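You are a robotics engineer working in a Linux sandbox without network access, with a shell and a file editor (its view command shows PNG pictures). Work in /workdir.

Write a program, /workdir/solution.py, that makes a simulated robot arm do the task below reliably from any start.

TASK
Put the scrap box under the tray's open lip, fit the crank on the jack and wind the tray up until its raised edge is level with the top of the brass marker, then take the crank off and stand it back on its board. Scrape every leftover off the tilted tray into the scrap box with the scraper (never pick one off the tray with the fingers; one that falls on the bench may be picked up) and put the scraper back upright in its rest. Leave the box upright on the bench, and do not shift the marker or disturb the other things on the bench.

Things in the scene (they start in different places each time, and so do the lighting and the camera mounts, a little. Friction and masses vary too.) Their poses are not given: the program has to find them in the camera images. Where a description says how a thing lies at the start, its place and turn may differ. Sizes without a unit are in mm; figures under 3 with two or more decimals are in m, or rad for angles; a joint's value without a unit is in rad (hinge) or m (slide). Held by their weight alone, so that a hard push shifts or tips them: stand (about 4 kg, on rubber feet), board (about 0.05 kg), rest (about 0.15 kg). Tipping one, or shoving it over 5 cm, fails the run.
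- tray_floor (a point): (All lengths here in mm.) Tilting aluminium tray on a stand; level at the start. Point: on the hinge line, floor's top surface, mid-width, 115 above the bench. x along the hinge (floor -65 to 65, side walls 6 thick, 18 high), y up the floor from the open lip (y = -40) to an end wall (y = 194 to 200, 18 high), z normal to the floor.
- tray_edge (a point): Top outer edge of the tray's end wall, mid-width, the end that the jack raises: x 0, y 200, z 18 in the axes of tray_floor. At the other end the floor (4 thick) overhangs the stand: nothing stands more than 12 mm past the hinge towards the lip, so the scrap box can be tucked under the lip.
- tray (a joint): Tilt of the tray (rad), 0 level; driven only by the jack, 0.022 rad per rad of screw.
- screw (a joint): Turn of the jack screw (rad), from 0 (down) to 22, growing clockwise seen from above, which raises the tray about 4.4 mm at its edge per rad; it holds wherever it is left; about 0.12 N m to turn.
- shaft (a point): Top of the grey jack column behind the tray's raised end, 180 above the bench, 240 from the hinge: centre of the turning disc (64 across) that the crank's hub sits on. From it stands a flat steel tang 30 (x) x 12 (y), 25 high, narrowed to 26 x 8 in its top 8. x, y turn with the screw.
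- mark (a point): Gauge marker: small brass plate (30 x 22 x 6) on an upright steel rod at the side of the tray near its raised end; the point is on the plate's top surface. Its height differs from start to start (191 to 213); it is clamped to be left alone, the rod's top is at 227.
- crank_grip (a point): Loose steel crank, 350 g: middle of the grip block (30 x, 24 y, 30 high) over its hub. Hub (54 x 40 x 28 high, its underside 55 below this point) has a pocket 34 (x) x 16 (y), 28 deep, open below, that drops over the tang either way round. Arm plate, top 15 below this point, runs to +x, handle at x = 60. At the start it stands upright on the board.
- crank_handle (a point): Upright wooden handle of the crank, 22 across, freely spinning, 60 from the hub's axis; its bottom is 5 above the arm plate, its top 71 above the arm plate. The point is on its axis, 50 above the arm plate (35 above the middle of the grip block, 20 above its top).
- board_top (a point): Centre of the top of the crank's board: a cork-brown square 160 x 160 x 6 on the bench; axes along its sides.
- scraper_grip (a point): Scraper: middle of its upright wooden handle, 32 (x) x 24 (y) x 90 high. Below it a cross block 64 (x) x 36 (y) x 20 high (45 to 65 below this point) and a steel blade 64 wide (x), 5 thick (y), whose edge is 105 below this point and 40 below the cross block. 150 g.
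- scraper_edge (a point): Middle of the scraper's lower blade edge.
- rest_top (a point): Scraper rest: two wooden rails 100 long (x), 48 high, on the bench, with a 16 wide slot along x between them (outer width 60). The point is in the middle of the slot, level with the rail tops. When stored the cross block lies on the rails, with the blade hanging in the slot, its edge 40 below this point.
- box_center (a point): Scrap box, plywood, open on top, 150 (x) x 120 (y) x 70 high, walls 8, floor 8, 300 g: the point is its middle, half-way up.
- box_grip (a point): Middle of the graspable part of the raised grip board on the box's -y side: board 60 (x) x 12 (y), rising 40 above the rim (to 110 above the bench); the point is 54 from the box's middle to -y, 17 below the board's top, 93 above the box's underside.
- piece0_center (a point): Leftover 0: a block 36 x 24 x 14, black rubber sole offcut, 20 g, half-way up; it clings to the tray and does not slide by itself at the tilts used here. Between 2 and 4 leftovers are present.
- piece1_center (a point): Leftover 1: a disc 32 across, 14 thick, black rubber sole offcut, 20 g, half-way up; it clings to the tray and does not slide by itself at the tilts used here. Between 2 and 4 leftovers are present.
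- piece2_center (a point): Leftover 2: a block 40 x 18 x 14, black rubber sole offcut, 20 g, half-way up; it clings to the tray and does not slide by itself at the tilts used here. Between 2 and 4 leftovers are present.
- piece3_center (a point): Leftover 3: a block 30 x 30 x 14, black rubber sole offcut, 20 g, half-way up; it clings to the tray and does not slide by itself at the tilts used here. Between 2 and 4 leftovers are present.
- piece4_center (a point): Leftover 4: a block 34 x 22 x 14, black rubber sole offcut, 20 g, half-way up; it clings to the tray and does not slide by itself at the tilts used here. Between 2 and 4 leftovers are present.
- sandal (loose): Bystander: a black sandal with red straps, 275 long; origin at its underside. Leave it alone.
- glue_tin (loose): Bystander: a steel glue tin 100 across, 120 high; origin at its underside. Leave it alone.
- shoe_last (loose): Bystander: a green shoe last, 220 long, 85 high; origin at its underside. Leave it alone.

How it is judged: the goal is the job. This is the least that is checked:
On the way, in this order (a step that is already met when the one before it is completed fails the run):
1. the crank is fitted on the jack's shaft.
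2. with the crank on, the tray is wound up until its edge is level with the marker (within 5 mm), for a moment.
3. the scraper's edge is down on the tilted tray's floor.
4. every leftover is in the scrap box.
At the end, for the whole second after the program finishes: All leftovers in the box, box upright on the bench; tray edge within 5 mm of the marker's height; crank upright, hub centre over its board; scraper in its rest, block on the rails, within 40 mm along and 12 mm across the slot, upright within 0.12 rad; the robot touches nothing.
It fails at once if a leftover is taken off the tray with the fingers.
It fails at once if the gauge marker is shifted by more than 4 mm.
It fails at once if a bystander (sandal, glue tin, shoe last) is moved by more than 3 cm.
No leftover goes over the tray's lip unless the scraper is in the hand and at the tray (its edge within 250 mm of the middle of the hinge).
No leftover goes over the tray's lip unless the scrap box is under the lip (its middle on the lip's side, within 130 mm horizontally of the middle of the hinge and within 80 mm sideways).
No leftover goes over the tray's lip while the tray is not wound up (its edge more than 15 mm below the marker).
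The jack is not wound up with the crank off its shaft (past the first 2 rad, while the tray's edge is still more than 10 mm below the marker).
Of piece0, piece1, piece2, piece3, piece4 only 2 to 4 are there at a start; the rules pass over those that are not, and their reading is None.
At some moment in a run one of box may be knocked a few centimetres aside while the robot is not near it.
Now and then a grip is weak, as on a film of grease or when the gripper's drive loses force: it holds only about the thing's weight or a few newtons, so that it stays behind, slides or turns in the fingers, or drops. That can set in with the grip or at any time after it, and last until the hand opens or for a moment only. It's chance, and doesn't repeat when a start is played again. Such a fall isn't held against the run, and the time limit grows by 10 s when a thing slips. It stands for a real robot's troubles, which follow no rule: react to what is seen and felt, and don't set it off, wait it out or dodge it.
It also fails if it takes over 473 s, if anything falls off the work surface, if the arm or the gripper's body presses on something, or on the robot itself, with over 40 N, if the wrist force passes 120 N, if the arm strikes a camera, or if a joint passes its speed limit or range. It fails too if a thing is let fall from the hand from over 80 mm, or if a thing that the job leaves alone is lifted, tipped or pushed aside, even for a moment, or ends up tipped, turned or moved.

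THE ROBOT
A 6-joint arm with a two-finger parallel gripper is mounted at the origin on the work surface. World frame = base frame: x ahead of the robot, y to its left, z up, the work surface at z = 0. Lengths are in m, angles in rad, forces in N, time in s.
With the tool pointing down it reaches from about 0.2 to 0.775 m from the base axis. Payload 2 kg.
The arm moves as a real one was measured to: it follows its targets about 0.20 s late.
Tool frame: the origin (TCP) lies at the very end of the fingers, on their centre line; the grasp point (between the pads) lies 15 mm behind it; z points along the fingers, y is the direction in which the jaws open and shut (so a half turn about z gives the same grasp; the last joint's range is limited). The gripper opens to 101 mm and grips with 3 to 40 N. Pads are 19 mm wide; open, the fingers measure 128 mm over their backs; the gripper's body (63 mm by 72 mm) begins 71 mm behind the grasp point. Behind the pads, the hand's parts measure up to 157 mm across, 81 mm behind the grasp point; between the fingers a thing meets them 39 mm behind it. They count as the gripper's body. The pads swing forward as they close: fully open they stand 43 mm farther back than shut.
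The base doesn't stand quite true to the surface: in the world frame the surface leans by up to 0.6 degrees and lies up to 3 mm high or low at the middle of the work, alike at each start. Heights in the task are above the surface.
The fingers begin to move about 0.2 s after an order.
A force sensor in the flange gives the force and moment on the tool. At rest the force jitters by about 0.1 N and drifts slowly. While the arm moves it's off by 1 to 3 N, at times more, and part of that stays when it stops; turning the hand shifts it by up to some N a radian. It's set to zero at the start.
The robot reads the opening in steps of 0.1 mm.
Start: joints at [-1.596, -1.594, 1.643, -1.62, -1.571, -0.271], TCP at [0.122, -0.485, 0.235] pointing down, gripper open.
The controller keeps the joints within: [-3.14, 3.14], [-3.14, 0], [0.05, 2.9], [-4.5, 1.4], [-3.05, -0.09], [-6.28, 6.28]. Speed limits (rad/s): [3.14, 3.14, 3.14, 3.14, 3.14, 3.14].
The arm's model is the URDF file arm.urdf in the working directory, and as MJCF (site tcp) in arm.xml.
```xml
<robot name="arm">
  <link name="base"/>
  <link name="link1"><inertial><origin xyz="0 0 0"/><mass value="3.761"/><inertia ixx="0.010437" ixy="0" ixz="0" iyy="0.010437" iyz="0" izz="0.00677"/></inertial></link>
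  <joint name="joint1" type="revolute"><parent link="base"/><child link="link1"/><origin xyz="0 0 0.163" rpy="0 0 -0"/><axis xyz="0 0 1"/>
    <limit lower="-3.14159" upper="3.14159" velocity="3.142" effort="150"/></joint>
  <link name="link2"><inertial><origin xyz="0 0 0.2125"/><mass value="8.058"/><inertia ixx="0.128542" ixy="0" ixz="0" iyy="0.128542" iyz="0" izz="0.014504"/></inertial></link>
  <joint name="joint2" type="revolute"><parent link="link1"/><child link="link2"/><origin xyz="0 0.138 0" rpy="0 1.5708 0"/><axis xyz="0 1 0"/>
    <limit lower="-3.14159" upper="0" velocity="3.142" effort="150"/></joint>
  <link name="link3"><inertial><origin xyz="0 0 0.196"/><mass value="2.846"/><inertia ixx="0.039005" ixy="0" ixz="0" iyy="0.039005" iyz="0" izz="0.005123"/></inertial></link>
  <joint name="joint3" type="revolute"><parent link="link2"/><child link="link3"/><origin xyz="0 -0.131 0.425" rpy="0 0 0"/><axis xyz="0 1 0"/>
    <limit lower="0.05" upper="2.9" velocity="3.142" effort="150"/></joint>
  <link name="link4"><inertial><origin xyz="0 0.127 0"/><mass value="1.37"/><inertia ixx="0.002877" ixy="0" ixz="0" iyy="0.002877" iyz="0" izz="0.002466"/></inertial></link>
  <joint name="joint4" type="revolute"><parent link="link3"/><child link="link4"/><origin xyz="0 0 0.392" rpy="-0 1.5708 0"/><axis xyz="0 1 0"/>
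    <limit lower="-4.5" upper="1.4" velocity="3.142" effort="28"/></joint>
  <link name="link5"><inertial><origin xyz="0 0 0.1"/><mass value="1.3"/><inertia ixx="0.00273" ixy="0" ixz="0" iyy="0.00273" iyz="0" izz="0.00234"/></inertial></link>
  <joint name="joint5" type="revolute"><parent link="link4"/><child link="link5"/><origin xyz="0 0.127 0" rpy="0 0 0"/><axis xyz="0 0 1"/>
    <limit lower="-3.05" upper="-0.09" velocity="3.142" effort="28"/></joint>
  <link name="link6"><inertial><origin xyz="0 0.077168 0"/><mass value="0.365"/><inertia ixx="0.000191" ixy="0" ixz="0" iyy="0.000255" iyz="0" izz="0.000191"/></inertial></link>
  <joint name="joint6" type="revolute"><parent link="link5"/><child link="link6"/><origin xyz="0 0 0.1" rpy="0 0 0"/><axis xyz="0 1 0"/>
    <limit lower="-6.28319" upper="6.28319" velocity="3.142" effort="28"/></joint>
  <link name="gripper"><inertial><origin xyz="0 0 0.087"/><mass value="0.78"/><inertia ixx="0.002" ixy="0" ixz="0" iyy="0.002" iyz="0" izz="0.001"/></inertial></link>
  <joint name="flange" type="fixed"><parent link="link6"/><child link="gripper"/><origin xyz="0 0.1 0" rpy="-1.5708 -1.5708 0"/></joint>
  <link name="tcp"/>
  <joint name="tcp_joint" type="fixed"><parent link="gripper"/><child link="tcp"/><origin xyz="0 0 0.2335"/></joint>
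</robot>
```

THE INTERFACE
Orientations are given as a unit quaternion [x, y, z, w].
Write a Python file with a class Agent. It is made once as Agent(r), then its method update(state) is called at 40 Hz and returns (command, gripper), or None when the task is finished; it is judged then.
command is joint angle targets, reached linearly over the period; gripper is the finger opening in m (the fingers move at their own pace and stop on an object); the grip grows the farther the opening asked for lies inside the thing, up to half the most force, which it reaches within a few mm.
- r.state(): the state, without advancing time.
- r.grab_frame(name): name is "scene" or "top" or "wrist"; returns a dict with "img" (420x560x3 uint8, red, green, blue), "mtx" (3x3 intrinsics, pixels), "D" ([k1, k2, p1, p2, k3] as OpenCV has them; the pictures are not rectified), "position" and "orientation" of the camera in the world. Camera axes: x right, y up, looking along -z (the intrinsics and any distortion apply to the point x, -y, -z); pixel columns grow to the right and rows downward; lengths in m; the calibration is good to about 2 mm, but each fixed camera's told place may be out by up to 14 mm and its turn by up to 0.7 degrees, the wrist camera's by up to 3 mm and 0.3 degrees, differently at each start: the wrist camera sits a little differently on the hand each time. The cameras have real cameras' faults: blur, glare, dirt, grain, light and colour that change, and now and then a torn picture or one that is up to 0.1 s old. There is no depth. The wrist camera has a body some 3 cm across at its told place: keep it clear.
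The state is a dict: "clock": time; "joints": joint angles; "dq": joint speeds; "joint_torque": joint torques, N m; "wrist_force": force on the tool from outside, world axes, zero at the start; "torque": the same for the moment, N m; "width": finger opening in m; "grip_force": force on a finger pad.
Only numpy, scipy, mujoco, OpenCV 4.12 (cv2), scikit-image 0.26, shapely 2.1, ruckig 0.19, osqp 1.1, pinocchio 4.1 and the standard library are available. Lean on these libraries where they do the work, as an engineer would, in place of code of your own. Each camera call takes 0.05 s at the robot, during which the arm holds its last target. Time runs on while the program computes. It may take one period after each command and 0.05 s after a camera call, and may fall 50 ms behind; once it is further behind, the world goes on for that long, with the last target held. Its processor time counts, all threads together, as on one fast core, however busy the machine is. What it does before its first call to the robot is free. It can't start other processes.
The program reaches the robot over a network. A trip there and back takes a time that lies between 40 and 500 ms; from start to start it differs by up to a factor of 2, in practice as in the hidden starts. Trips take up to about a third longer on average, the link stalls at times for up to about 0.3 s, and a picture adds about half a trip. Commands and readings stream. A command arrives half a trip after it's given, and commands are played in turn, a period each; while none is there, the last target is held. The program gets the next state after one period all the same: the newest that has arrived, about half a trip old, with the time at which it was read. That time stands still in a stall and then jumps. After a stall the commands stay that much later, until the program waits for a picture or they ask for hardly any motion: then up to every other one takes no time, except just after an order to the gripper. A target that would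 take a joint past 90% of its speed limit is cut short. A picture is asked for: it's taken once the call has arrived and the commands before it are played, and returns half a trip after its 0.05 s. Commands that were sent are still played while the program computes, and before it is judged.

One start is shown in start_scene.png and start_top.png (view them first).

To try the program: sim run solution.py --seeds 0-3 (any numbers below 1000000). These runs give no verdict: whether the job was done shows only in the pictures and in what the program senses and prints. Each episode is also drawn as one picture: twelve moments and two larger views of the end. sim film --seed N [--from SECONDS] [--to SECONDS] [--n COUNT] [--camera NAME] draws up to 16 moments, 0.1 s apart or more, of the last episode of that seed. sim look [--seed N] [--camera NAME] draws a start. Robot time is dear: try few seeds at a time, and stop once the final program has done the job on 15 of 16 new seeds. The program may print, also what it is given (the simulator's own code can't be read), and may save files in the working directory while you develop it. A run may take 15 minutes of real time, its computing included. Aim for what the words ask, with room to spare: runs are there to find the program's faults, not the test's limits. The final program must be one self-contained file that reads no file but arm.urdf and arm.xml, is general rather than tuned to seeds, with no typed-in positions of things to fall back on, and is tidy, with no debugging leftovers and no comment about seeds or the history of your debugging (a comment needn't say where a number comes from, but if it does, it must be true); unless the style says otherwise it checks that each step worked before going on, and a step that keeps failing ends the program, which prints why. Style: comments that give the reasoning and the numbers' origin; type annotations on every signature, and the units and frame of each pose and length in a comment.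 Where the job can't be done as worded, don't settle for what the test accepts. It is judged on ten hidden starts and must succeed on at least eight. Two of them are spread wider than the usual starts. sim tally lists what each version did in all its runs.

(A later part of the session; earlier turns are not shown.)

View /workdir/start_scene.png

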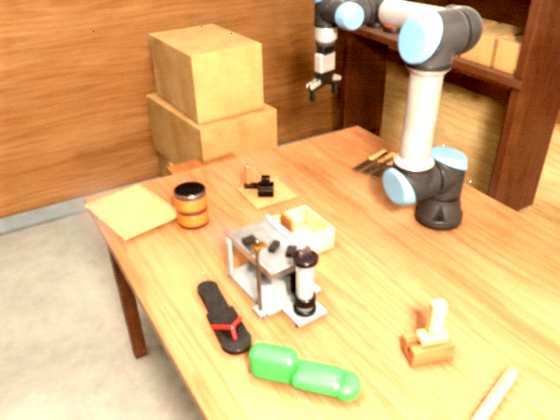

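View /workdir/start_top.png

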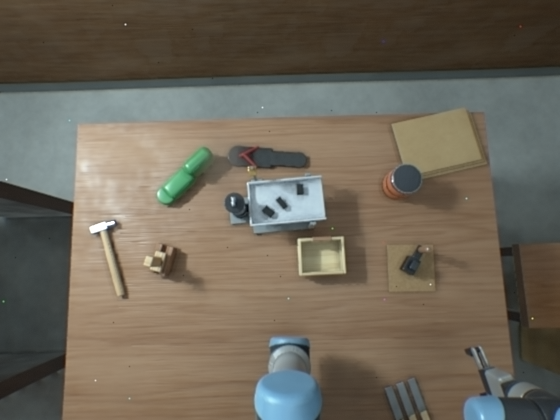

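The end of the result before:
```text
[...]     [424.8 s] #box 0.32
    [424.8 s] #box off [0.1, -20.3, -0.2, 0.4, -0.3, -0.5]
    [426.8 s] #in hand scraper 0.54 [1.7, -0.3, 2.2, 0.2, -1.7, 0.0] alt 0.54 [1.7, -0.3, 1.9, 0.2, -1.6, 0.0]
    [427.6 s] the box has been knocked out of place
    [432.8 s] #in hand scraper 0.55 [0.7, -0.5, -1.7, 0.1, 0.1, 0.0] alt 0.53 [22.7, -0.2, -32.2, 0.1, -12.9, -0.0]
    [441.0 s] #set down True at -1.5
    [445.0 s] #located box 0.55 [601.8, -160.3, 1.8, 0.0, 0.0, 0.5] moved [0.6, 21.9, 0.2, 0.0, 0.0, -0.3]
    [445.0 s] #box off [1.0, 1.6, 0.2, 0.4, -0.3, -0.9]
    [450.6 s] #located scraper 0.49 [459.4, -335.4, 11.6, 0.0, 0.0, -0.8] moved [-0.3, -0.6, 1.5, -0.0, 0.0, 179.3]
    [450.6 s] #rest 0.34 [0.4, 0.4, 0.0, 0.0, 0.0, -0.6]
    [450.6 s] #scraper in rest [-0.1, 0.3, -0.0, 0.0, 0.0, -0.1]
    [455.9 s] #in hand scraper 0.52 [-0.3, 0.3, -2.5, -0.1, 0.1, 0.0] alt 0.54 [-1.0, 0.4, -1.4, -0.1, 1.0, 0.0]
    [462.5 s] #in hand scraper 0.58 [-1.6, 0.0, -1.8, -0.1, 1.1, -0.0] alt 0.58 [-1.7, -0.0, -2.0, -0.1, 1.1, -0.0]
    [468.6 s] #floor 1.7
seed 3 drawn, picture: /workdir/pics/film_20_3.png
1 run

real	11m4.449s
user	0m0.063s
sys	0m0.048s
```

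View /workdir/pics/film_21_2.png

```bash
cd /workdir; python dev/rec.py 5891d5 173 218; python dev/rec.py 5891d5 plot 160 202
```

View /workdir/dev/m.png

View /workdir/dev/p.png

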